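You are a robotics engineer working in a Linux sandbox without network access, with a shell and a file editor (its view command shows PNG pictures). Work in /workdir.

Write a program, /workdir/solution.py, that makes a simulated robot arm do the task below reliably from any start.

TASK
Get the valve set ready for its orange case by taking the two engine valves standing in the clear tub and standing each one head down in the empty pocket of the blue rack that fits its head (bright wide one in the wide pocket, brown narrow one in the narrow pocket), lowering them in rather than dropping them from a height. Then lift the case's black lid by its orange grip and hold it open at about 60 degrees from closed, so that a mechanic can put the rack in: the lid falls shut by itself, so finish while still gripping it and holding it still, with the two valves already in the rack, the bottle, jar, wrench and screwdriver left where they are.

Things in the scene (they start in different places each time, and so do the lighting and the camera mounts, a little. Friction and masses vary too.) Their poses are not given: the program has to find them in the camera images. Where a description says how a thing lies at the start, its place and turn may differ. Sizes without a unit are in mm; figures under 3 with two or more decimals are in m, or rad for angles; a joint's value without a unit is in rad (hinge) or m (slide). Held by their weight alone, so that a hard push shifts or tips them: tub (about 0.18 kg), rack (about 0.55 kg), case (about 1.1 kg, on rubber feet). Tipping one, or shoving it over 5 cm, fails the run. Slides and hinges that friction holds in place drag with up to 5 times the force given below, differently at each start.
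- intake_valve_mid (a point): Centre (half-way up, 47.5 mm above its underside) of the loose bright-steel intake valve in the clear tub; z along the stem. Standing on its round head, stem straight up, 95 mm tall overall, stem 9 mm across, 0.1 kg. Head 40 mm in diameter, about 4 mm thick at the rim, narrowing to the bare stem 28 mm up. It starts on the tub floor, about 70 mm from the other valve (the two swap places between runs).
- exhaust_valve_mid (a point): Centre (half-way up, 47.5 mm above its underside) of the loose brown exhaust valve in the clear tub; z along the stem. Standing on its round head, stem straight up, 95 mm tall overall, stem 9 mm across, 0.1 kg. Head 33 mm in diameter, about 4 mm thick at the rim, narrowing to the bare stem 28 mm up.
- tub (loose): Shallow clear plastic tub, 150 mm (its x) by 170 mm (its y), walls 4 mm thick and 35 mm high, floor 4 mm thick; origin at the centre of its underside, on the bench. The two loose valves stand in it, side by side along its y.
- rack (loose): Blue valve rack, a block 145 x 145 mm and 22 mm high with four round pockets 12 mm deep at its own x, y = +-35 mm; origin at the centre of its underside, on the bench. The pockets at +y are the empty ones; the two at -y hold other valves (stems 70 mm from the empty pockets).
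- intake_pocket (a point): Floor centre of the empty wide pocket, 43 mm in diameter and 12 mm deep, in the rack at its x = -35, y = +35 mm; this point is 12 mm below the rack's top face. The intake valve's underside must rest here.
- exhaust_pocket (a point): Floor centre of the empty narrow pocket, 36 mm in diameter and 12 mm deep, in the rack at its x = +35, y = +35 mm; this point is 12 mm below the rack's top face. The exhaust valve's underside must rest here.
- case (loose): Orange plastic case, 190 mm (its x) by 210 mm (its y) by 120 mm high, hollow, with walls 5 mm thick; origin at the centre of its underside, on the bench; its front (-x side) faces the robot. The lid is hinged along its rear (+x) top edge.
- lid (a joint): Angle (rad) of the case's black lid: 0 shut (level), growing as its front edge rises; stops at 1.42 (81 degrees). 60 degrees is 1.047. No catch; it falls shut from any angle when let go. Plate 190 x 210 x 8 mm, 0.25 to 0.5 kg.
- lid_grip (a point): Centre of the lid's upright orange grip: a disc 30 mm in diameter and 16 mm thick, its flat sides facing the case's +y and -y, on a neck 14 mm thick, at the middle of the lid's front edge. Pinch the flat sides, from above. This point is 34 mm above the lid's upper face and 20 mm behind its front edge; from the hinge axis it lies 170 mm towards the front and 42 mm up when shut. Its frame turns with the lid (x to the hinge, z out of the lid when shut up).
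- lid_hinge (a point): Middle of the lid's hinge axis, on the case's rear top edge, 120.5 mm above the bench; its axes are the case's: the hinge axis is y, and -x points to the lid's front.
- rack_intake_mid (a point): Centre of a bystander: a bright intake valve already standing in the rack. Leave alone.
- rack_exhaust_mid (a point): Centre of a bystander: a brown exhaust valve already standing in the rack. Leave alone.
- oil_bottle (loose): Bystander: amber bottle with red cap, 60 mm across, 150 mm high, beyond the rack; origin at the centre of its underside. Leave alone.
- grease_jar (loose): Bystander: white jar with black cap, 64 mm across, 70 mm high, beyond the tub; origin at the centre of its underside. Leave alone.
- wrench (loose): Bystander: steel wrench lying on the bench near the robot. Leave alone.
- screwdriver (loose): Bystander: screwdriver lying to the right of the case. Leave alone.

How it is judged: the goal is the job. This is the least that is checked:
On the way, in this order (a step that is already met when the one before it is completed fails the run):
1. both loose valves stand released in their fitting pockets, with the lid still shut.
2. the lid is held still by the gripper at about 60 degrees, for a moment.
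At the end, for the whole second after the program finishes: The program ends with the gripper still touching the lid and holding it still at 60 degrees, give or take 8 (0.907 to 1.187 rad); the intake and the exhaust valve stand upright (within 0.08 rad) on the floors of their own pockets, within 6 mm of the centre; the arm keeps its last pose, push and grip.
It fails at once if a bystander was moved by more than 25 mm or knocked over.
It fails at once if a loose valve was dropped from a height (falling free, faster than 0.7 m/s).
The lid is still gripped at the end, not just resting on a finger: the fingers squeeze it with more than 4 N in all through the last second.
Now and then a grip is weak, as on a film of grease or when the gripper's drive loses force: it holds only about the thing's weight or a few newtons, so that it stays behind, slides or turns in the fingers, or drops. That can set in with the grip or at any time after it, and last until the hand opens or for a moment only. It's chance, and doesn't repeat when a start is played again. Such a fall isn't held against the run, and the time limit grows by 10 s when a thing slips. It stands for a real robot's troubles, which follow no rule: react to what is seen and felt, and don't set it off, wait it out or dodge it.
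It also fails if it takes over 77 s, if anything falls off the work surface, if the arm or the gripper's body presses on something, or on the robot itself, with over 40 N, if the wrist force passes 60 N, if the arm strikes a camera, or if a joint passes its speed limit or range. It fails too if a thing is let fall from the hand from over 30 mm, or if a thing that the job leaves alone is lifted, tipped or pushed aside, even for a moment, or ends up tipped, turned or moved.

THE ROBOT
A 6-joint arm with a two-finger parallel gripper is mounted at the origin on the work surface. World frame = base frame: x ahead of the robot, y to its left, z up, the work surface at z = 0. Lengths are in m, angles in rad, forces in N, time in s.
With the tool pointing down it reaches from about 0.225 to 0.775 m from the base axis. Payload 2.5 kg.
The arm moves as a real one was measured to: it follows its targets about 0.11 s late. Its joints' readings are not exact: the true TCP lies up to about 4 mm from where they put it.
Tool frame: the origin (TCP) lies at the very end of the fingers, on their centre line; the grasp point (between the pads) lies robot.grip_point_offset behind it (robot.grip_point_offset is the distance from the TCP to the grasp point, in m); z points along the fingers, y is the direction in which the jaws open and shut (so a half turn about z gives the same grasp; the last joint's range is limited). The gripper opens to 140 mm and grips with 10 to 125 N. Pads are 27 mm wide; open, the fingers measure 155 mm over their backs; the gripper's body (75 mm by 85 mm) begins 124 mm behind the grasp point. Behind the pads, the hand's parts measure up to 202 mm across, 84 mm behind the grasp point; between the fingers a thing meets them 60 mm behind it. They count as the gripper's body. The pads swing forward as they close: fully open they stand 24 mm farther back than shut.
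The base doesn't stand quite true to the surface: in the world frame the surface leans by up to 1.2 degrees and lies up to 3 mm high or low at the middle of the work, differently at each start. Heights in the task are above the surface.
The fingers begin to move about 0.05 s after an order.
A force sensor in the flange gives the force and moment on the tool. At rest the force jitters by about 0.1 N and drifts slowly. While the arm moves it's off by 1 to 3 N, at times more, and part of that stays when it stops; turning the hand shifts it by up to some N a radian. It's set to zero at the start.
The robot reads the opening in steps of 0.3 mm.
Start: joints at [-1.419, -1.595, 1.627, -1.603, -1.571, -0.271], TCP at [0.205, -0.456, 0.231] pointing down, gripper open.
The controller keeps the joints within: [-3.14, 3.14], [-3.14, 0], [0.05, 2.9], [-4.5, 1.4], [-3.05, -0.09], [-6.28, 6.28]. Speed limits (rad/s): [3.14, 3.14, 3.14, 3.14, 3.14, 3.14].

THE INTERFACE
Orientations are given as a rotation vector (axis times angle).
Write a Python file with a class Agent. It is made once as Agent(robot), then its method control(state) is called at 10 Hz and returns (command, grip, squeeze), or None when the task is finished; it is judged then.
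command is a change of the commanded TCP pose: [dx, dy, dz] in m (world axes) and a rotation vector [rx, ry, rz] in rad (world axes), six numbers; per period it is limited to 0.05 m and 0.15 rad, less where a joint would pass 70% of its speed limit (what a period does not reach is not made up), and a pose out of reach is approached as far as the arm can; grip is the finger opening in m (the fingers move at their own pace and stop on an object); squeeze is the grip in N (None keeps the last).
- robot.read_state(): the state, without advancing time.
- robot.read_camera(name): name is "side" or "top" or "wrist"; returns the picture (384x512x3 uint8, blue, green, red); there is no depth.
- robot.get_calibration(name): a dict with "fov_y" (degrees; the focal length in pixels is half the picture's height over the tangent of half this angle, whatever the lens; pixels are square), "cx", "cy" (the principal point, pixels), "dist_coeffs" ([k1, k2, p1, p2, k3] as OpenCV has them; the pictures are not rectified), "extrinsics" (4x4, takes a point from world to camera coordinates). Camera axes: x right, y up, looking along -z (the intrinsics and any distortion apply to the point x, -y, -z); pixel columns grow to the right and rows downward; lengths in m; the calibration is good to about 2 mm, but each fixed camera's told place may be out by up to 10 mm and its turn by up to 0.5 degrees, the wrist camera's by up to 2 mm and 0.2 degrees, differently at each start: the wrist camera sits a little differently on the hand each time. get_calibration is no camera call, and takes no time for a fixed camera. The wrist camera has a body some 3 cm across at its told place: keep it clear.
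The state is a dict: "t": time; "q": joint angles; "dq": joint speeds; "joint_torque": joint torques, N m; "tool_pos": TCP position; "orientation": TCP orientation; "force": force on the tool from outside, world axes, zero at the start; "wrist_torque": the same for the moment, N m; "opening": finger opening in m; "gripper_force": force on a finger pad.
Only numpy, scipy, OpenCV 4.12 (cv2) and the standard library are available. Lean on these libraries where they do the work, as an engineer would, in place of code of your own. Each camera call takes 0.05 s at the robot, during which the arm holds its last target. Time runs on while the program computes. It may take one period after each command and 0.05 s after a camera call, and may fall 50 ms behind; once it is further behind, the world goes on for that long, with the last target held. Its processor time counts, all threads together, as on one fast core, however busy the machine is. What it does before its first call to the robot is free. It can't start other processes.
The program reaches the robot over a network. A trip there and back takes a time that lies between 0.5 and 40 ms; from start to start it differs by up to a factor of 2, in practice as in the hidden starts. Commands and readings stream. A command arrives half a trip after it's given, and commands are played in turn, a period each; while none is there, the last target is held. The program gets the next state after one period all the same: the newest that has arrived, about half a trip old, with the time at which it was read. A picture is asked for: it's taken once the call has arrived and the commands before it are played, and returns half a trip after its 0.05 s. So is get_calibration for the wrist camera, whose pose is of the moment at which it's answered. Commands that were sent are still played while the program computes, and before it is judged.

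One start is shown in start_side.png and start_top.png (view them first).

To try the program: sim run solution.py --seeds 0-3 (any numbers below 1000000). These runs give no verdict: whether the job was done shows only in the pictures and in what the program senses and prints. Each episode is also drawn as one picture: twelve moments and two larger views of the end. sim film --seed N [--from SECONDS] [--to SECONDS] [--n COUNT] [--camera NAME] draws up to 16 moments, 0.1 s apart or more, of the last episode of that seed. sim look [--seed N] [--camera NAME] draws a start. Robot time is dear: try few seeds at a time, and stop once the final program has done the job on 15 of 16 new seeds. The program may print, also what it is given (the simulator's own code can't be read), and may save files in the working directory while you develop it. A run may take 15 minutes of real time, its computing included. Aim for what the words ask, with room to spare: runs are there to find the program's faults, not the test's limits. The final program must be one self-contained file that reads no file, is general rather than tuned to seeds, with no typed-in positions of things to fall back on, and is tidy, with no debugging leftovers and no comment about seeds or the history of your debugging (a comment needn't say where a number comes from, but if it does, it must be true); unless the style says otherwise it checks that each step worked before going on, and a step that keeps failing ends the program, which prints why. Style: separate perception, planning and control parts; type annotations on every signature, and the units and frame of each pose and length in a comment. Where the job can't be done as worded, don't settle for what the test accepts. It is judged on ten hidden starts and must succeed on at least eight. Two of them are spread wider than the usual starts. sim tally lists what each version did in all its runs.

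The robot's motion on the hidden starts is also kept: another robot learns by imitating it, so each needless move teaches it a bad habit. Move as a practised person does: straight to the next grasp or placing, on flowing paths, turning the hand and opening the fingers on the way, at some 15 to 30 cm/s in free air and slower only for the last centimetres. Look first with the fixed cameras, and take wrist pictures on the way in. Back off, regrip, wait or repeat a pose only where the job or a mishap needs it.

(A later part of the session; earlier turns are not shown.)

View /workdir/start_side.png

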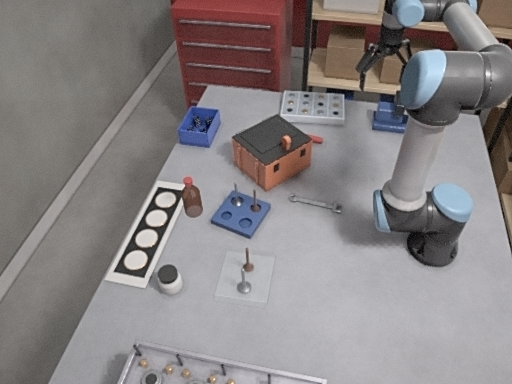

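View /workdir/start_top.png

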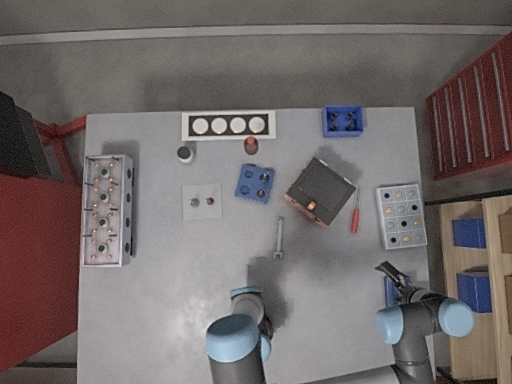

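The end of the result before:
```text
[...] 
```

```bash
cd /workdir && sed -n 318,384p solution.py; sed -n 620,990p solution.py
```

```bash
cd /workdir && sed -n 990,1400p solution.py
```

```text
    """The change x that makes `slopes @ x + misses` small, ignoring outliers, and `prior + x` small too."""
    matrix, offset = np.vstack([slopes, np.eye(len(prior))]), np.concatenate([misses, prior])
    robust = (np.arange(len(offset)) < len(misses)).astype(float)

    def loss(squares: Array) -> Array:
        slope = 1 / (1 + squares * robust)
        return np.stack([np.where(robust, np.log1p(squares), squares), slope, -robust * slope ** 2])

    return least_squares(lambda x: matrix @ x + offset, np.zeros(len(prior)), jac=lambda x: matrix.copy(),
                         loss=loss, f_scale=scale, max_nfev=12).x


def fit_outline(views: Sequence[View], outline: Outline, guess: Array, spread: Sequence[float] | Array,
                spans: Sequence[float]) -> tuple[Array, float]:
    """Fit a thing's parameters so that its outline lies on the pictures' edges.

    `spread` is the standard deviation of the guess, and `spans` the search width (pixels) of
    each round. Returns the parameters and the share of the outline in sight that lies on an edge.
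    """
    def pixels_at(trial: Array) -> Array:
        return np.concatenate([view.project(edges.points) for view in views
                               for edges in outline(trial, view.pose.position)])

    values, share = guess, 0.0
    for span in spans:
        traces = [trace_edges(view, edges, span) for view in views for edges in outline(values, view.pose.position)]
        found, normals, in_sight, seen = (np.concatenate(part) for part in zip(*traces))
        if seen.sum() < 8:
            return guess, 0.0
        now = pixels_at(values)
        misses = np.sum((now - found) * normals, -1)[seen]
        slopes = np.stack([np.sum((pixels_at(values + 1e-4 * nudge) - now) * normals, -1)[seen] * 1e4
                           for nudge in np.diag(spread)], -1)
        change = solve_robustly(slopes, misses, (values - guess) / spread, span / 3)
        values = values + change * spread
        share = float(np.sum(np.abs(slopes @ change + misses) < 1.2) / in_sight.sum())
    return values, share


def circle(count: int) -> Array:
    """Unit vectors evenly spread about z."""
    angles = (np.arange(count) + 0.5) * 2 * np.pi / count
    return np.stack([np.cos(angles), np.sin(angles), np.zeros(count)], -1)


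def rectangle(half: Array, count: int) -> tuple[Array, Array]:
    """`count` points (m) on each side of a rectangle about z, and their outward normals."""
    normals = np.repeat([[1.0, 0, 0], [0, 1, 0], [-1, 0, 0], [0, -1, 0]], count, axis=0)
    along = normals[:, [1, 0, 2]] * np.tile(np.linspace(-0.92, 0.92, count), 4)[:, None]
    return (normals + along) * [half[0], half[1], 0], normals


def shifts_within(radius: float, step: float) -> Array:
    """Level shifts (m) on a square grid within a circle."""
    ticks = np.arange(-round(radius / step), round(radius / step) + 1) * step
    grid = np.stack(np.meshgrid(ticks, ticks, [0.0]), -1).reshape(-1, 3)
    return grid[np.linalg.norm(grid, axis=1) <= radius]


def rack_outline(values: Array, eye: Array) -> list[Edges]:
    """The top face's border and the four pockets' bevelled rims; the parameters are Scene.rack's.

    The border is left out where a blue side face shows below it.
    """
    pose = level_pose(values)
    border, normals = rectangle(np.full(2, RACK_HALF), 20)
    against_bench = np.sum((pose.to_inner(eye) - border) * normals, -1) < 0
        return None
    if slides[best] <= 0.006:
        return held
    slide, _ = fit_outline([view], lambda v, eye: valve_outline(kind, Valve(valve.base - v * valve.axis, valve.axis), eye)[:1],
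                           slides[[best]], (0.01,), (2, 2))
    return Valve(held.base - slide * held.axis, held.axis)


def valve_guesses(view: View, kind: ValveKind, scene: Scene, around: Array) -> list[Valve]:
    """The likeliest ways (world) in which a valve stands, leans or lies within 0.12 m of a point."""
    around = around * LEVEL
    shifts = shifts_within(0.12, 0.002)
    for other in scene.other_valves(kind):
        shifts = shifts[level_distance(around + shifts, other) > 0.018]
    shifts[:, 2] = scene.ground(around + shifts)

    def best_at(tilt: float, way: Array, places: Array) -> tuple[float, Valve]:
        valve = Valve(around + kind.head_radius * np.sin(tilt) * UP, np.cos(tilt) * UP + np.sin(tilt) * way)
        if len(places) > 200:
            places = places[np.argsort(stem_match(view, valve, places))[-200:]]
        score = whole_valve_match(view, kind, valve, places)
        return score.max(), Valve(valve.base + places[np.argmax(score)], valve.axis)

    heads = shifts[np.argsort(valve_match(view, kind, Valve(around, UP), shifts, (1, 0, 0)))[-80:]]
    flat = np.pi / 2 + (kind.head_radius - STEM_RADIUS) / VALVE_LENGTH
    families = [
        [best_at(np.radians(tilt), way, heads) for tilt in range(0, 31, 3) for way in circle(2 * tilt + 1)],
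        [best_at(np.radians(65), way, shifts) for way in circle(60)],  # stem propped on an edge
        [best_at(flat, way, shifts) for way in circle(60)],
    ]
    return [valve for family in families for score, valve in sorted(family, key=lambda guess: -guess[0])[:4]
            if score > 0.25]


def search_valve(views: Sequence[View], kind: ValveKind, scene: Scene, around: Array) -> Valve | None:
    """A valve (world) in any attitude near a point (m, world), from pictures taken at different places."""
    best, best_score = None, 0.45
    for guess in valve_guesses(views[0], kind, scene, around):
        for spans in ((3, 2, 2), (8, 5, 3, 2)):
            values, _ = fit_outline(views, lambda v, eye: valve_outline(kind, Valve(v[:3], unit(v[3:])), eye),
                                    np.append(guess.base, guess.axis), (0.005, 0.005, 0.005, 0.15, 0.15, 0.15), spans)
            valve = Valve(values[:3], unit(values[3:]))
            score = np.mean([whole_valve_match(view, kind, valve)[0] for view in views])
            if score > best_score:
                best, best_score = valve, score
    return best


# ======================================================================================
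# Planning
# ======================================================================================

PERIOD = 0.1                     # s
FREE_SPEED = 0.28                # m/s, empty hand
CARRY_SPEED = 0.20               # m/s
APPROACH_SPEED = 0.13            # m/s, straight down onto a thing
LID_SPEED = 0.15                 # m/s, of the grip along its arc
TURN_SPEED = 0.9                 # rad/s
ACCELERATION = 0.6               # m/s^2, mean over a ramp
PINCH_HEIGHT = 0.058             # m from a valve's underside up to the TCP
STEM_CLEARANCE = 0.024           # m between the fingertips and the top of a stem they pass over
CARRY_HEIGHT = TUB_WALL + 0.016  # m from the bench up to a carried valve's underside
PASSING_GAP = 0.018              # m between a carried valve's head and what it passes
CASE_CLEARANCE = 0.030           # m between the fingertips and the top of the lid's grip
RIGHTING_PINCH = 0.052           # m along a lying valve, from its underside to the TCP
RIGHTING_TILT = np.radians(14)   # a valve let go at this tilt settles on its head by itself
LID_HAND_TURN = np.radians(36)   # of the lid's 60 degrees; for the rest the disc pivots between the pads


def progress(distance: float, speed: float, least_time: float = 0.3) -> Array:
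    """Share of a move (m) done at its start and after each period: smooth ramps, and `speed` between them."""
    distance = max(distance, 1e-6)
    speed = min(speed, np.sqrt(distance * ACCELERATION))
    ramp = speed / ACCELERATION
    duration = distance / speed + ramp
    count = int(np.ceil(max(duration, least_time) / PERIOD - 1e-6))
    times = (np.arange(count) + 0.5) / count * duration
    pace = np.sin(np.pi / 2 * np.minimum(np.minimum(times, duration - times) / ramp, 1)) ** 2
    return np.append(0, np.cumsum(pace) / pace.sum())


def straight(shift: Array, speed: float, rotation: Array | None = None, least_time: float = 0.3) -> Array:
    """Steps (a row of six for each period, world) that make a shift (m) and a rotation (vector)."""
    change = np.append(shift, np.zeros(3) if rotation is None else rotation)
    length = max(np.linalg.norm(shift), np.linalg.norm(change[3:]) * speed / TURN_SPEED)
    return np.outer(np.diff(progress(length, speed, least_time)), change)


def along(path: Array, speed: float) -> Array:
    """Steps that follow a finely sampled path (m, world) without turning the hand."""
    arc = np.append(0, np.cumsum(np.linalg.norm(np.diff(path, axis=0), axis=1)))
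    stations = progress(arc[-1], speed) * arc[-1]
    points = np.stack([np.interp(stations, arc, axis) for axis in path.T], -1)
    return np.pad(np.diff(points, axis=0), ((0, 0), (0, 3)))


def carry_path(scene: Scene, kind: ValveKind, start: Array) -> Array:
    """The shortest of a family of level curves (m, world) from `start` to the pocket that passes everything."""
    line = (scene.pocket(kind) - start) * LEVEL
    sideways = unit(np.cross(UP, line))
    u = np.linspace(0, 1, 60)[:, None]
    bulges = np.linspace(-0.16, 0.16, 17)
    early, late = (bulge.reshape(-1, 1, 1) for bulge in np.meshgrid(bulges, bulges))
    paths = start + u * line + 3 * u * (1 - u) * ((1 - u) * early + u * late) * sideways
    cost = np.linalg.norm(np.diff(paths, axis=1), axis=-1).sum(1)
    obstacles = [(stem, STEM_RADIUS) for stem in scene.other_valves(kind)]
    obstacles += [(centre, radius + 0.015) for centre, radius in scene.bystanders]  # placed less exactly
    for centre, radius in obstacles:
        gap = level_distance(paths, centre).min(1) - radius - kind.head_radius
        cost += 100 * np.maximum(PASSING_GAP - gap, 0)
    return paths[np.argmin(cost)]


def hand_rotation(yaw: float, lean: float = 0.0) -> Array:
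    """The tool pointing down (world), its camera towards `yaw`, its fingertips tipped that way by `lean`."""
    return Rotation.from_euler("ZYX", [yaw, -lean, np.pi]).as_matrix()


def rotation_between(start: Array, end: Array) -> Array:
    """The smallest rotation (matrix) that takes one direction to another."""
    return Rotation.align_vectors([end], [start])[0].as_matrix()


def hand_fits(scene: Scene, kind: ValveKind, tool: Pose) -> bool:
    """Whether a leaning hand (world) at one valve is within reach and clear of the other things."""
    depths = np.linspace(0, 0.33, 23)  # m behind the TCP
    half_x = np.interp(depths, [0, 0.10, 0.14, 0.26, 0.33], [0.014, 0.02, 0.04, 0.045, 0.065])
    half_y = np.interp(depths, [0, 0.04, 0.06, 0.12, 0.15, 0.33], [0.021, 0.021, 0.05, 0.065, 0.045, 0.065])
    hull = [np.stack([x * half_x, y * half_y, -depths], -1) for x in (-1, 0, 1) for y in (-1, -0.5, 0, 0.5, 1)]
    camera = np.array([0.085, 0.0, -0.225]) + 0.025 * circle(8)
    points = tool.to_outer(np.vstack([*hull, camera]))
    tops = [(base + VALVE_LENGTH * UP, STEM_RADIUS) for base in scene.other_valves(kind)] + scene.bystanders
    blocked = [(level_distance(points, top) < radius + 0.012) & (points[:, 2] < top[2] + 0.005) for top, radius in tops]
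    in_case = lid_pose(scene.grip, 0.0).to_inner(points) - LID_FROM_HINGE
    blocked.append(np.all(np.abs(in_case[:, :2]) < LID_HALF + 0.03, axis=1) & (in_case[:, 2] < 0.06))
    wrist = tool.to_outer(-depths[-1] * UP)
    tall = [(lid_pose(scene.grip, 0.0).to_outer(LID_FROM_HINGE), np.linalg.norm(LID_HALF)), *scene.bystanders]
    blocked.append([np.linalg.norm(np.append(max(level_distance(wrist, top) - radius, 0), wrist[2] - top[2])) < 0.19
                    for top, radius in tall])  # the arm's last links reach that far from the wrist
    return not any(np.any(test) for test in blocked) and REACH[0] + 0.1 < np.linalg.norm(wrist[:2]) < REACH[1] - 0.02


def plan_righting(scene: Scene, kind: ValveKind, spot: Array, hand: Array) -> tuple[Pose, Pose] | None:
    """Tool poses (world) to pinch a lying valve and to stand it on a spot (m, world).

    The hand leans over the valve's tip for the first and away from the stem for the second.
    Of the plans that fit, the one that turns least from the rotation `hand` is taken.
    """
    valve = scene.valves[kind]
    heading = np.arctan2(valve.axis[1], valve.axis[0])
    way = unit(valve.axis * LEVEL)
    raising = Rotation.from_rotvec(np.cross(way, UP) * (valve.tilt - RIGHTING_TILT)).as_matrix()
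    plans = []
    for lean in (valve.tilt - RIGHTING_TILT) / 2 - np.radians([4.0, 12.0, 20.0]):
        for rotation in (hand_rotation(heading, -lean), hand_rotation(heading + np.pi, lean)):
            pinch = Pose(valve.base + RIGHTING_PINCH * valve.axis, rotation)
            for swivel in np.radians(np.arange(-120, 121, 30)):
                change = turn(swivel) @ raising
                stand = Pose(spot + change @ (pinch.position - valve.base), change @ rotation)
                if hand_fits(scene, kind, pinch) and hand_fits(scene, kind, stand):
                    effort = Rotation.from_matrix([rotation @ hand.T, change, stand.rotation @ hand.T]).magnitude()
                    plans.append((effort.sum() - 2 * lean, pinch, stand))
    return min(plans, key=lambda plan: plan[0])[1:] if plans else None


def lid_pinch(grip: Array, angle: float, grasp_offset: float) -> Pose:
    """The tool's pose (world) when pinching the lid's grip at a lid angle.

    The hand turns with the lid; the farther away the case, the more it leans towards the robot throughout.
    """
    raised = np.linalg.norm(lid_pose(grip, LID_GOAL).to_outer(GRIP_FROM_HINGE)[:2])
    last_lean = np.radians(np.interp(raised, [0.55, 0.80], [-15.0, 22.0]))
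    rotation = hand_rotation(grip[3], last_lean + LID_HAND_TURN * (1 - angle / LID_GOAL))
    return Pose(lid_pose(grip, angle).to_outer(GRIP_FROM_HINGE) + grasp_offset * rotation[:, 2], rotation)


def lid_swing(grip: Array, start: float, end: float, grasp_offset: float) -> Array:
    """Steps that swing the pinched lid from one angle to another."""
    shares = progress(abs(end - start) * np.linalg.norm(GRIP_FROM_HINGE), LID_SPEED)
    poses = [lid_pinch(grip, start + share * (end - start), grasp_offset) for share in shares]
    return np.array([np.append(b.position - a.position, Rotation.from_matrix(b.rotation @ a.rotation.T).as_rotvec())
                     for a, b in zip(poses, poses[1:])])


# ======================================================================================
# Control
# ======================================================================================

Steps = Generator[Command, None, Any]  # a piece of the job: yields one command for each period

PICTURE_AGE = 0.055                         # s by which a picture is older than the state read just after it
VALVE_OPENING, LID_OPENING = 0.036, 0.050   # m
RIGHTING_OPENING = 0.024                    # m
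VALVE_SQUEEZE, LID_SQUEEZE = 13.0, 22.0     # N
RIGHTING_SQUEEZE = 50.0                     # N, as only the pads' corners reach a lying stem
CREEP_SPEED, TOUCH_SPEED = 0.017, 0.009     # m/s, into a pocket and onto its floor
TOUCH_FORCE, BUMP_FORCE = 2.2, 6.0          # N, while creeping and while carrying
SEARCH_HEIGHT = 0.21                        # m, world z of the TCP when looking for a lost valve
LID_TOLERANCE = np.radians(3.5)
ATTEMPTS = 5


def tool_pose(state: State) -> Pose:
    """The tool in the world."""
    return Pose(np.array(state["tool_pos"]), Rotation.from_rotvec(state["orientation"]).as_matrix())


class Arm:
    """Plays overlapping moves, whose sum is one flowing path, and takes wrist pictures along it."""

    def __init__(self, robot: Any) -> None:
        self.robot = robot
        self.state: State = robot.read_state()
        self.commanded = tool_pose(self.state)       # world
        self.steps = np.zeros((0, 6))                # pose changes (world) still to be played
        self.opening = float(self.state["opening"])  # m
        self.squeeze = VALVE_SQUEEZE                 # N
        self.load: str | None = None                 # name of what the fingers should be holding
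        self.lens = robot.get_calibration("wrist")
        self.camera_in_tool = self.commanded.inverse() @ camera_pose(self.lens)

    @property
    def goal(self) -> Pose:
        """The tool's pose (world) once all steps are played."""
        total = self.steps.sum(0)
        return Pose(self.commanded.position + total[:3],
                    Rotation.from_rotvec(total[3:]).as_matrix() @ self.commanded.rotation)

    @property
    def grip_is_weak(self) -> bool:
        return self.state["gripper_force"] < 0.6 * self.squeeze

    def holds(self, width: float, tolerance: float) -> bool:
        """Whether the fingers have stopped on something of that width (m); the pads give a little."""
        return abs(self.state["opening"] + 0.001 - width) < tolerance

    def report(self, event: object) -> None:
        print(f"{self.state['t']:.1f} s: {event}")

    def add(self, steps: Array, delay: int = 0) -> int:
        """Lay a move over the others, `delay` periods from now. Returns the periods until its end."""
        delay = max(delay, 0)
        end = delay + len(steps)
        self.steps = np.pad(self.steps, ((0, max(end - len(self.steps), 0)), (0, 0)))
        self.steps[delay:end] += steps
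        return end

    def move_over(self, point: Array, speed: float, rotation: Array | None = None, delay: int = 0,
                  least_time: float = 0.3) -> int:
        """Add a level move that takes the TCP over a point (m, world), turning to `rotation` on the way."""
        goal = self.goal
        turning = None if rotation is None else Rotation.from_matrix(rotation @ goal.rotation.T).as_rotvec()
        return self.add(straight((point - goal.position) * LEVEL, speed, turning, least_time), delay)

    def move_to_height(self, height: float, speed: float, delay: int = 0) -> int:
        """Add a vertical move that takes the TCP to a world z (m)."""
        return self.add(straight((height - self.goal.position[2]) * UP, speed), delay)

    def hop(self, point: Array, height: float, rotation: Array, overlap: int) -> int:
        """Add an arch to above a point (m, world): up to a world z (m) first, or down to it last.

        The level move starts `overlap` periods before the rise ends. Returns the periods until it ends.
        """
        if self.goal.position[2] < height - 0.004:
            self.move_to_height(height, FREE_SPEED)
        end = self.move_over(point, FREE_SPEED, rotation, len(self.steps) - overlap)
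        if self.goal.position[2] > height + 0.004:
            self.move_to_height(height, APPROACH_SPEED, end - 6)
        return end

    def brake(self) -> None:
        """Drop the planned moves and come to rest within two periods."""
        if len(self.steps):
            self.steps = self.steps[:1] * [[0.4], [0.1]]

    def play(self, periods: int | None = None) -> Steps:
        """Play so many periods, or all that is planned, and watch that the load is still there."""
        for _ in range(len(self.steps) if periods is None else periods):
            if self.load and self.state["opening"] < STEM_RADIUS:
                name, self.load = self.load, None
                raise Mishap(f"the {name} slipped out of the fingers")
            step = self.steps[0] if len(self.steps) else np.zeros(6)
            self.steps = self.steps[1:]
            self.commanded = Pose(self.commanded.position + step[:3],
                                  Rotation.from_rotvec(step[3:]).as_matrix() @ self.commanded.rotation)
            yield step, self.opening, self.squeeze

    def settle(self) -> Steps:
        """Finish the moves, let the arm catch up, and allow for any part of them that was out of its reach."""
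        yield from self.play(len(self.steps) + 3)
        self.commanded = tool_pose(self.state)

    def grasp(self, name: str, width: float, squeeze: float) -> Steps:
        """Close the fingers, and check that they stop on something of that width (m)."""
        self.opening, self.squeeze = 0.0, squeeze
        yield from self.play(2)
        for _ in range(12):
            last = self.state["opening"]
            yield from self.play(1)
            if abs(self.state["opening"] - last) < 0.0008:
                break
        if not self.holds(width, 0.004):
            raise Mishap(f"the fingers missed the {name}")
        self.load = name

    def release(self, opening: float) -> Steps:
        self.load, self.opening = None, opening
        yield from self.play(2)

    def lower_until_touch(self, expected: float) -> Steps:
        """Creep down to about where a touch is expected (m, world z of the TCP) and ease off at the first one.

        Returns whether there was a touch.
        """
        forces = [self.state["force"][2]]
        while self.commanded.position[2] > expected - 0.007:
            speed = CREEP_SPEED if self.commanded.position[2] > expected + 0.003 else TOUCH_SPEED
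            planned = self.steps[0, 2] if len(self.steps) else 0.0
            self.add(np.array([[0, 0, min(-speed * PERIOD - planned, 0), 0, 0, 0]]))
            yield from self.play(1)
            push = self.state["force"][2] - np.median(forces)
            if push > (TOUCH_FORCE if len(forces) > 2 else 2 * TOUCH_FORCE):
                self.steps = np.array([[0, 0, self.state["tool_pos"][2] - self.commanded.position[2], 0, 0, 0]])
                return True
            forces.append(self.state["force"][2])
        return False

    def look(self) -> tuple[View, Pose]:
        """A wrist picture, and the tool's pose (world) at the moment it was taken."""
        before = self.state
        image = self.robot.read_camera("wrist")
        after = self.state = self.robot.read_state()
        share = float(np.clip(1 - PICTURE_AGE / max(after["t"] - before["t"], 1e-3), 0, 1))
        turning = Slerp([0, 1], Rotation.from_rotvec([before["orientation"], after["orientation"]]))
        tool = Pose((1 - share) * before["tool_pos"] + share * after["tool_pos"], turning(share).as_matrix())
        view = View(image, self.lens, tool @ self.camera_in_tool)
        hide_fingers(view, tool, after["opening"])
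        return view, tool

    def fixed_view(self, name: str) -> View:
        calibration = self.robot.get_calibration(name)
        return View(self.robot.read_camera(name), calibration, camera_pose(calibration))


class ValveJob:
    """Takes the valves from the tub to their pockets."""

    def __init__(self, arm: Arm, scene: Scene) -> None:
        self.arm, self.scene = arm, scene
        middle = scene.valves[EXHAUST].base + scene.rack[:3]
        self.upright = hand_rotation(np.arctan2(middle[1], middle[0]) / 2)  # world, for the whole job
        self.rack_known = False  # whether the wrist camera has measured the rack
        self.first_places: dict[ValveKind, Array] = {}  # m, world: where the valves stood in the tub
        self.held = Valve(PINCH_HEIGHT * UP, -UP)  # tool frame: the valve in the hand
        self.held_shows = False  # whether the wrist camera made it out after the lift
        self.pinched_at = 0.0    # m, world z of the TCP at the last pinch
        self.tub_untried = True  # during the first attempt, which also measures the height of the tub's floor

    def run(self, leave_height: float) -> Steps:
        """Rack both valves, and start rising to `leave_height` (m, world z of the TCP)."""
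        yield from self.travel_to_tub()
        self.first_places = {kind: valve.base for kind, valve in self.scene.valves.items()}
        yield from self.rack_valve(EXHAUST, self.passing_height())
        yield from self.rack_valve(INTAKE, leave_height)

    def passing_height(self) -> float:
        """World z (m) at which the empty fingers clear all the stems."""
        bases = [self.scene.rack[2] - POCKET_DEPTH] + [valve.base[2] for valve in self.scene.valves.values()]
        return max(bases) + VALVE_LENGTH + STEM_CLEARANCE

    def rack_valve(self, kind: ValveKind, leave_height: float) -> Steps:
```

```text
    def rack_valve(self, kind: ValveKind, leave_height: float) -> Steps:
        arm, scene = self.arm, self.scene
        for attempt in range(ATTEMPTS):
            try:
                if attempt:
                    yield from self.find_again(kind, scene.valves[kind].base)
                if self.is_seated(kind):
                    return
                if scene.valves[kind].tilt > np.radians(35):
                    yield from self.stand_up(kind)
                yield from self.pick(kind)
                yield from self.lift(kind)
                yield from self.carry(kind)
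                yield from self.insert(kind)
                yield from self.leave_seated(kind, leave_height)
                return
            except Mishap as mishap:
                arm.report(mishap)
                arm.brake()
            finally:
                self.tub_untried = False
        raise TaskError(f"the {kind.name} is not in its pocket after {ATTEMPTS} attempts")

    def travel_to_tub(self) -> Steps:
        """From the start to above the exhaust valve, finding both valves on the way."""
        arm, scene = self.arm, self.scene
        arm.opening = VALVE_OPENING
        end = arm.move_over(scene.valves[EXHAUST].base, FREE_SPEED, self.upright)
        sink = straight((self.passing_height() + 0.005 - arm.goal.position[2]) * UP, APPROACH_SPEED)
        arm.add(sink, end + 1 - len(sink))
        yield from arm.play(end - 7)
        ring = shifts_within(VALVE_SPACING + 0.03, 0.002)
        ring = ring[np.linalg.norm(ring, axis=1) > VALVE_SPACING - 0.03]
        for _ in range(2):  # the second picture, taken at rest, is only for when the first was too blurred
            view, _ = arm.look()
            yield from arm.play(1)
            exhaust = find_standing_valve(view, EXHAUST, scene.valves[EXHAUST].base, shifts_within(0.035, 0.0015))
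            if exhaust is not None:
                scene.valves[EXHAUST] = exhaust
                arm.move_over(exhaust.base, FREE_SPEED, least_time=0.6)
            yield from arm.play(1)
            intake = find_standing_valve(view, INTAKE, scene.valves[EXHAUST].base, ring)
            if intake is not None:
                scene.valves[INTAKE] = intake
            yield from arm.play(1)
            self.update_rack(view)
            yield from arm.play(3)
            if exhaust is not None and INTAKE in scene.valves:
                return
            yield from arm.play()
        for kind in (INTAKE, EXHAUST):
            yield from self.find_again(kind, scene.valves[EXHAUST].base)

    def update_rack(self, view: View) -> bool:
        rack = measure_rack(view, self.scene.rack, True) if self.rack_known else None
        if rack is None:
            rack = measure_rack(view, self.scene.rack, False)
        if rack is not None:
            self.scene.rack, self.rack_known = rack, True
        return rack is not None

    def pick(self, kind: ValveKind) -> Steps:
        """Pinch a standing or leaning valve by its stem."""
        arm, scene = self.arm, self.scene
        valve = scene.valves[kind]
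        pinch = valve.base + PINCH_HEIGHT * valve.axis
        rotation = rotation_between(UP, valve.axis) @ self.upright
        if level_distance(pinch, arm.goal.position) > 0.005 or not np.allclose(rotation, arm.goal.rotation, atol=0.02):
            end = arm.hop(pinch, self.passing_height(), rotation, 2)
            yield from arm.play(end - (2 if valve.tilt == 0 else 0))
        arm.move_to_height(pinch[2], APPROACH_SPEED)
        yield from arm.play(2)
        if valve.tilt == 0:
            view, _ = arm.look()
            depth_spread = 0.015 if kind.brown else 0.001  # only the brown head is distinct enough to tell z by its size
            valve = find_standing_valve(view, kind, valve.base, shifts_within(0.012, 0.001), depth_spread)
            if valve is None:
                raise Mishap(f"the {kind.name} is not where it was")
            scene.valves[kind] = valve
            if self.tub_untried:
                self.set_tub_floor(valve.base[2])
            arm.add(straight(valve.base + PINCH_HEIGHT * UP - arm.goal.position, APPROACH_SPEED))
        yield from arm.play()
        yield from arm.grasp(kind.name, 2 * STEM_RADIUS, VALVE_SQUEEZE)
        self.pinched_at = arm.commanded.position[2]
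        self.held = valve.moved(arm.commanded.inverse())

    def lift(self, kind: ValveKind) -> Steps:
        """Start lifting the valve, and put it back unless it comes along firmly."""
        arm = self.arm
        lifted = self.rise_to_carry()
        yield from arm.play(lifted - 2)
        view, tool = arm.look()
        self.refine(view, tool, kind)
        seen = follow_held_valve(view, tool, kind, self.held)
        self.held_shows = seen is not None
        if arm.grip_is_weak or seen not in (self.held, None):
            arm.brake()
            yield from arm.play()
            yield from arm.lower_until_touch(self.pinched_at + 0.005)
            raise Mishap(f"the {kind.name} did not come along firmly")

    def rise_to_carry(self) -> int:
        """Add the lift that takes the held valve clear of the tub's wall. Returns the periods until its end."""
        base = self.held.moved(self.arm.goal).base
        return self.arm.add(straight(max(self.scene.tub_floor - TUB_FLOOR + CARRY_HEIGHT - base[2], 0) * UP, 0.15))

    def carry(self, kind: ValveKind) -> Steps:
        """Take the valve to just above its pocket. If it is disturbed, stop, look, and go on or set it down."""
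        arm = self.arm
        for _ in range(ATTEMPTS):
            try:
                yield from self.glide_to_pocket(kind)
                return
            except Disturbance as disturbance:
                arm.report(disturbance)
            arm.brake()
            arm.add(straight(0.006 * UP, 0.1, least_time=0.1))
            yield from arm.play(4)
            seen = follow_held_valve(*arm.look(), kind, self.held)
            if seen is None or not arm.holds(2 * STEM_RADIUS, 0.0015):
                break
            self.held = seen
            yield from arm.play(self.rise_to_carry() - 2)
        yield from arm.lower_until_touch(self.scene.tub_floor + PINCH_HEIGHT)
        raise Mishap(f"the {kind.name} is set down to be gripped anew")

    def glide_to_pocket(self, kind: ValveKind) -> Steps:
        arm, scene = self.arm, self.scene
        end = arm.add(along(carry_path(scene, kind, self.held.moved(arm.goal).base), CARRY_SPEED))
        yield from self.play_guarded(kind, end - 6)
        view, tool = arm.look()
        yield from self.play_guarded(kind, 1)
        self.check_held(view, tool, kind, self.held_shows)
        self.refine(view, tool, kind)
        self.aim(view, tool, kind, 0.3)
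        yield from self.play_guarded(kind, len(arm.steps) - 3)
        gap = 0.005 if self.rack_known else 0.018  # m above the rack
        arm.add(straight((scene.rack[2] + gap - self.held.moved(arm.goal).base[2]) * UP, 0.05))
        yield from self.play_guarded(kind, max(len(arm.steps) - 3, 4))
        for _ in range(3):
            view, tool = arm.look()
            self.check_held(view, tool, kind, must_show=False)  # the pocket's rim can mask the head's
            if self.aim(view, tool, kind, 0.2) < 0.003:
                yield from self.play_guarded(kind, max(len(arm.steps) - 1, 2))
                return
            yield from self.play_guarded(kind, len(arm.steps) + 1)
        raise Disturbance("the pocket can't be made out")

    def play_guarded(self, kind: ValveKind, periods: int) -> Steps:
        """Play on with a valve in the hand, feeling for trouble and noting where the valve would land."""
        arm = self.arm
        first, was_weak = arm.state, arm.grip_is_weak
        for _ in range(periods):
            yield from arm.play(1)
            self.scene.valves[kind] = self.held.moved(tool_pose(arm.state))
            push = arm.state["force"] - first["force"]
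            if push[2] > BUMP_FORCE or np.linalg.norm(push) > 2 * BUMP_FORCE:
                raise Disturbance(f"the {kind.name} touched something")
            if (arm.grip_is_weak and not was_weak) or not arm.holds(2 * STEM_RADIUS, 0.002):
                raise Disturbance(f"the grip on the {kind.name} has loosened")

    def check_held(self, view: View, tool: Pose, kind: ValveKind, must_show: bool) -> None:
        seen = follow_held_valve(view, tool, kind, self.held)
        if seen is not self.held and (seen is not None or must_show):
            raise Disturbance(f"the {kind.name} has shifted between the pads")

    def refine(self, view: View, tool: Pose, kind: ValveKind) -> None:
        """Correct the held valve's place, by up to 2 mm along the pads, to match its head in the picture."""
        seen = fit_head(view, kind, self.held.moved(tool), 0.003 if kind.brown else 0.0005)
        if seen is not None and abs(tool.to_inner(seen.base)[0] - self.held.base[0]) < 0.002:
            self.held = seen.moved(tool.inverse())

    def aim(self, view: View, tool: Pose, kind: ValveKind, least_time: float) -> float:
        """Bend the move so that the valve ends upright over its pocket. Returns the size (m) of the correction."""
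        arm, held = self.arm, self.held
        view.hide(tool.to_outer(held.base + (kind.head_radius + 0.001) * circle(24) + RIM_HEIGHT / 2 * held.axis))
        seen = self.update_rack(view)
        goal, rotation = arm.goal, None
        valve = held.moved(goal)
        if valve.tilt > 0.05:
            rotation = rotation_between(valve.axis, UP) @ goal.rotation
            valve = held.moved(Pose(goal.position, rotation))
        error = self.scene.pocket(kind) - valve.base
        arm.move_over(goal.position + error, CARRY_SPEED, rotation, least_time=least_time)
        return float(np.linalg.norm(error[:2])) if seen else np.inf

    def insert(self, kind: ValveKind) -> Steps:
        """Lower the valve to its pocket's floor; if it lands on the rim, lift it a little and aim again.

        A valve that has slid out a little touches the floor early, and can't be told by touch from one
        on the rim. It is let go after the last try, and the picture taken then has the last word.
        """
        arm, scene = self.arm, self.scene
        for nudge in np.outer([0.0, 0.0012, -0.0012], self.upright[:, 0]):  # sight is least sure along the pads
            hang = arm.goal.position[2] - self.held.moved(arm.goal).base[2]
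            touched = yield from arm.lower_until_touch(scene.rack[2] - POCKET_DEPTH + hang)
            depth = scene.rack[2] + hang - arm.goal.position[2]
            print("depth", touched, depth)
            if touched and self.tub_untried and abs(depth - POCKET_DEPTH) < 0.004:
                felt = self.pinched_at - (arm.goal.position[2] - scene.rack[2] + POCKET_DEPTH)
                self.set_tub_floor((felt + scene.tub_floor) / 2)
            if depth > 0.0045:
                return
            arm.report(f"the {kind.name} landed on the pocket's rim")
            camera = arm.camera_in_tool.position  # the touch tells how far along its line of sight the head is
            sight = self.held.base - camera
            self.held = Valve(camera + sight * (1 - min(depth, 0.0) / sight[2]), self.held.axis)
            arm.add(straight(0.005 * UP, 0.05))
            yield from arm.play(len(arm.steps) + 1)
            view, tool = arm.look()
            self.held = follow_held_valve(view, tool, kind, self.held) or self.held
            self.aim(view, tool, kind, 0.2)
            arm.add(straight(nudge, 0.05, least_time=0.2))
            yield from arm.play()
        yield from arm.lower_until_touch(arm.goal.position[2] - POCKET_DEPTH)

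    def set_tub_floor(self, height: float) -> None:
        """Put the tub's floor, and the intake valve as long as it stands there, at a world z (m)."""
        scene = self.scene
        intake = scene.valves[INTAKE]
        if abs(intake.base[2] - scene.tub_floor) < 0.008:
            scene.valves[INTAKE] = Valve(intake.base * LEVEL + height * UP, intake.axis)
        scene.tub_floor = height

    def leave_seated(self, kind: ValveKind, height: float) -> Steps:
        """Let go and start rising to `height` (m, world z), checking on the way that the valve stands in its pocket."""
        arm, scene = self.arm, self.scene
        yield from arm.release(VALVE_OPENING)
        seated = scene.valves[kind] = Valve(scene.pocket(kind) - POCKET_DEPTH * UP, UP)
        arm.move_to_height(height, FREE_SPEED)
        yield from arm.play(2)
        view, _ = arm.look()
        yield from arm.play(1)
        score = valve_match(view, kind, seated, shifts_within(0.003, 0.0005), (0.3, 0.4, 0.3)).max()
        print("seated", score)
        if score < 0.45:
            raise Mishap(f"the {kind.name} does not look seated")

    def is_seated(self, kind: ValveKind) -> bool:
        valve, mouth = self.scene.valves[kind], self.scene.pocket(kind)
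        return valve.tilt == 0 and level_distance(valve.base, mouth) < 0.004

    def find_again(self, kind: ValveKind, around: Array) -> Steps:
        """Open the hand and find a valve near a point (m, world): at a glance if it stands there, else from above."""
        arm, scene = self.arm, self.scene
        yield from arm.release(VALVE_OPENING)
        yield from arm.settle()
        view, _ = arm.look()
        valve = find_standing_valve(view, kind, around * LEVEL + scene.ground(around) * UP, shifts_within(0.012, 0.001))
        if valve is not None and valve_match(view, kind, valve, shifts_within(0.001, 0.001), (0.3, 0.4, 0.3)).max() > 0.7:
            scene.valves[kind] = valve
            print("quick", valve)
            return
        delay = arm.move_to_height(SEARCH_HEIGHT, FREE_SPEED) - 3
        ahead, left = self.upright[:, 0], -self.upright[:, 1]
        for spot in (around, around + 0.12 * left, around - 0.12 * left, around - 0.12 * ahead, around + 0.1 * ahead):
            views = []
            for side in (-1, 1):
                arm.move_over(spot - (0.06 + 0.04 * side) * ahead + 0.05 * side * left, FREE_SPEED, self.upright, delay)
                yield from arm.settle()
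                views.append(arm.look()[0])
                delay = 0
            self.update_rack(views[0])
            valve = search_valve(views, kind, scene, spot)
            print("found", valve)
            if valve is not None:
                scene.valves[kind] = valve if valve.tilt > 0.07 else Valve(valve.base, UP)
                return
        raise TaskError(f"the {kind.name} is not to be found")

    def stand_up(self, kind: ValveKind) -> Steps:
        """Pinch a fallen valve, turn it nearly upright in the air and set it down where it first stood."""
        arm, scene = self.arm, self.scene
        plan = plan_righting(scene, kind, self.first_places[kind] * LEVEL + scene.tub_floor * UP, arm.goal.rotation)
        if plan is None:
            raise TaskError(f"the {kind.name} has fallen over where the hand can't stand it up")
        pinch, stand = plan
        arm.report(f"standing the {kind.name} up again")
        arm.opening = RIGHTING_OPENING
        arrived = arm.move_over(pinch.position, FREE_SPEED, pinch.rotation)
        arm.move_to_height(pinch.position[2] + 0.025, CARRY_SPEED, arrived - 3)
        yield from arm.settle()
        yield from arm.lower_until_touch(pinch.position[2] - 0.008)
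        arm.add(straight(0.001 * UP, CREEP_SPEED, least_time=0.1))
        yield from arm.grasp(kind.name, 2 * STEM_RADIUS, RIGHTING_SQUEEZE)
        offset = arm.commanded.position - pinch.position
        stand_at = stand.position + stand.rotation @ pinch.rotation.T @ offset
        risen = arm.move_to_height(self.passing_height() + RIGHTING_PINCH, CARRY_SPEED)
        turned = arm.move_over(stand_at, CARRY_SPEED, stand.rotation, risen - 3)
        arm.move_to_height(stand_at[2] + 0.015, CARRY_SPEED, turned - 2)
        yield from arm.settle()
        scene.valves[kind] = Valve(self.first_places[kind], UP)
        yield from arm.lower_until_touch(stand_at[2] - 0.002)
        yield from arm.release(VALVE_OPENING)
        arm.move_to_height(self.passing_height() + 0.02, CARRY_SPEED)


class LidJob:
    """Lifts the lid by its grip and holds it."""

    def __init__(self, arm: Arm, scene: Scene, grasp_offset: float) -> None:
        self.arm, self.scene = arm, scene
        self.grasp_offset = grasp_offset  # m from the TCP back to the grasp point

    @property
    def passing_height(self) -> float:
        """World z (m) at which the fingertips clear the shut lid's grip."""
        return self.scene.grip[2] + GRIP_RADIUS + CASE_CLEARANCE

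    def run(self) -> Steps:
        arm = self.arm
        for _ in range(ATTEMPTS):
            try:
                yield from self.pinch()
                yield from self.lift_and_hold()
                return
            except Mishap as mishap:
                arm.report(mishap)
                arm.brake()
                yield from arm.release(LID_OPENING)
        raise TaskError(f"the lid is not held open after {ATTEMPTS} attempts")

    def pinch(self) -> Steps:
        arm, scene = self.arm, self.scene
        pinch = lid_pinch(scene.grip, 0.0, self.grasp_offset)
        end = arm.hop(pinch.position, self.passing_height, pinch.rotation, 4)
        yield from arm.play(end - 8)
        arm.opening = LID_OPENING
        yield from arm.play(min(end, 8) - 3)
        if not (yield from self.aim(0.03)):
            raise Mishap("the shut lid is not to be seen")
        arm.move_to_height(lid_pinch(scene.grip, 0.0, self.grasp_offset).position[2], APPROACH_SPEED)
        yield from arm.play(3)
        yield from self.aim(0.006)
        yield from arm.play()
        yield from arm.grasp("lid", GRIP_THICKNESS, LID_SQUEEZE)

    def aim(self, doubt: float) -> Steps:
        """Measure the lid, within `doubt` (m) of where it's thought, and steer over its grip. Returns if it was seen."""
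        arm, scene = self.arm, self.scene
        view, _ = arm.look()
        yield from arm.play(1)
        grip = measure_shut_lid(view, scene.grip, doubt)
        print("grip", scene.grip, grip)
        if grip is not None:
            scene.grip = grip
            pinch = lid_pinch(grip, 0.0, self.grasp_offset)
            arm.move_over(pinch.position, FREE_SPEED, pinch.rotation)
        return grip is not None

    def lift_and_hold(self) -> Steps:
        """Swing the lid up, and end once it has been seen at its goal and felt firmly held for a second."""
        arm, grip = self.arm, self.scene.grip
        hand_angle, goal = 0.0, LID_GOAL + np.radians(1.0)  # the disc creeps back a little as it pivots
        for _ in range(3):
            arm.add(lid_swing(grip, hand_angle, goal, self.grasp_offset))
            hand_angle = goal
            yield from arm.play(len(arm.steps) + 8)
            angle = measure_lid_angle(arm.look()[0], grip)
            print("angle", None if angle is None else np.degrees(angle))
            yield from arm.play(2)
            if angle is None:
                arm.report("the open lid can't be made out; going by the hand's position")
                angle = hand_angle
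            lag = hand_angle - angle
            if arm.grip_is_weak or lag > np.radians(7):
                break
            if abs(angle - LID_GOAL) < LID_TOLERANCE:
                return
            goal = LID_GOAL + lag
        arm.add(lid_swing(grip, hand_angle, max(lag, 0.0), self.grasp_offset))
        yield from arm.play()
        raise Mishap("the lid is not held firmly at its angle")


class Agent:
    """Runs the job, one command for each call."""

    def __init__(self, robot: Any) -> None:
        self.arm = Arm(robot)
        self.job = self.run(float(robot.grip_point_offset))

    def run(self, grasp_offset: float) -> Steps:
        arm = self.arm
        scene = survey(arm.fixed_view("top"), arm.fixed_view("side"))
        lid = LidJob(arm, scene, grasp_offset)
        yield from ValveJob(arm, scene).run(lid.passing_height)
        yield from lid.run()

    def control(self, state: State) -> Command | None:
        self.arm.state = state
        try:
            return next(self.job, None)
        except TaskError as error:
            print(f"Stopped: {error}")
            return None
```

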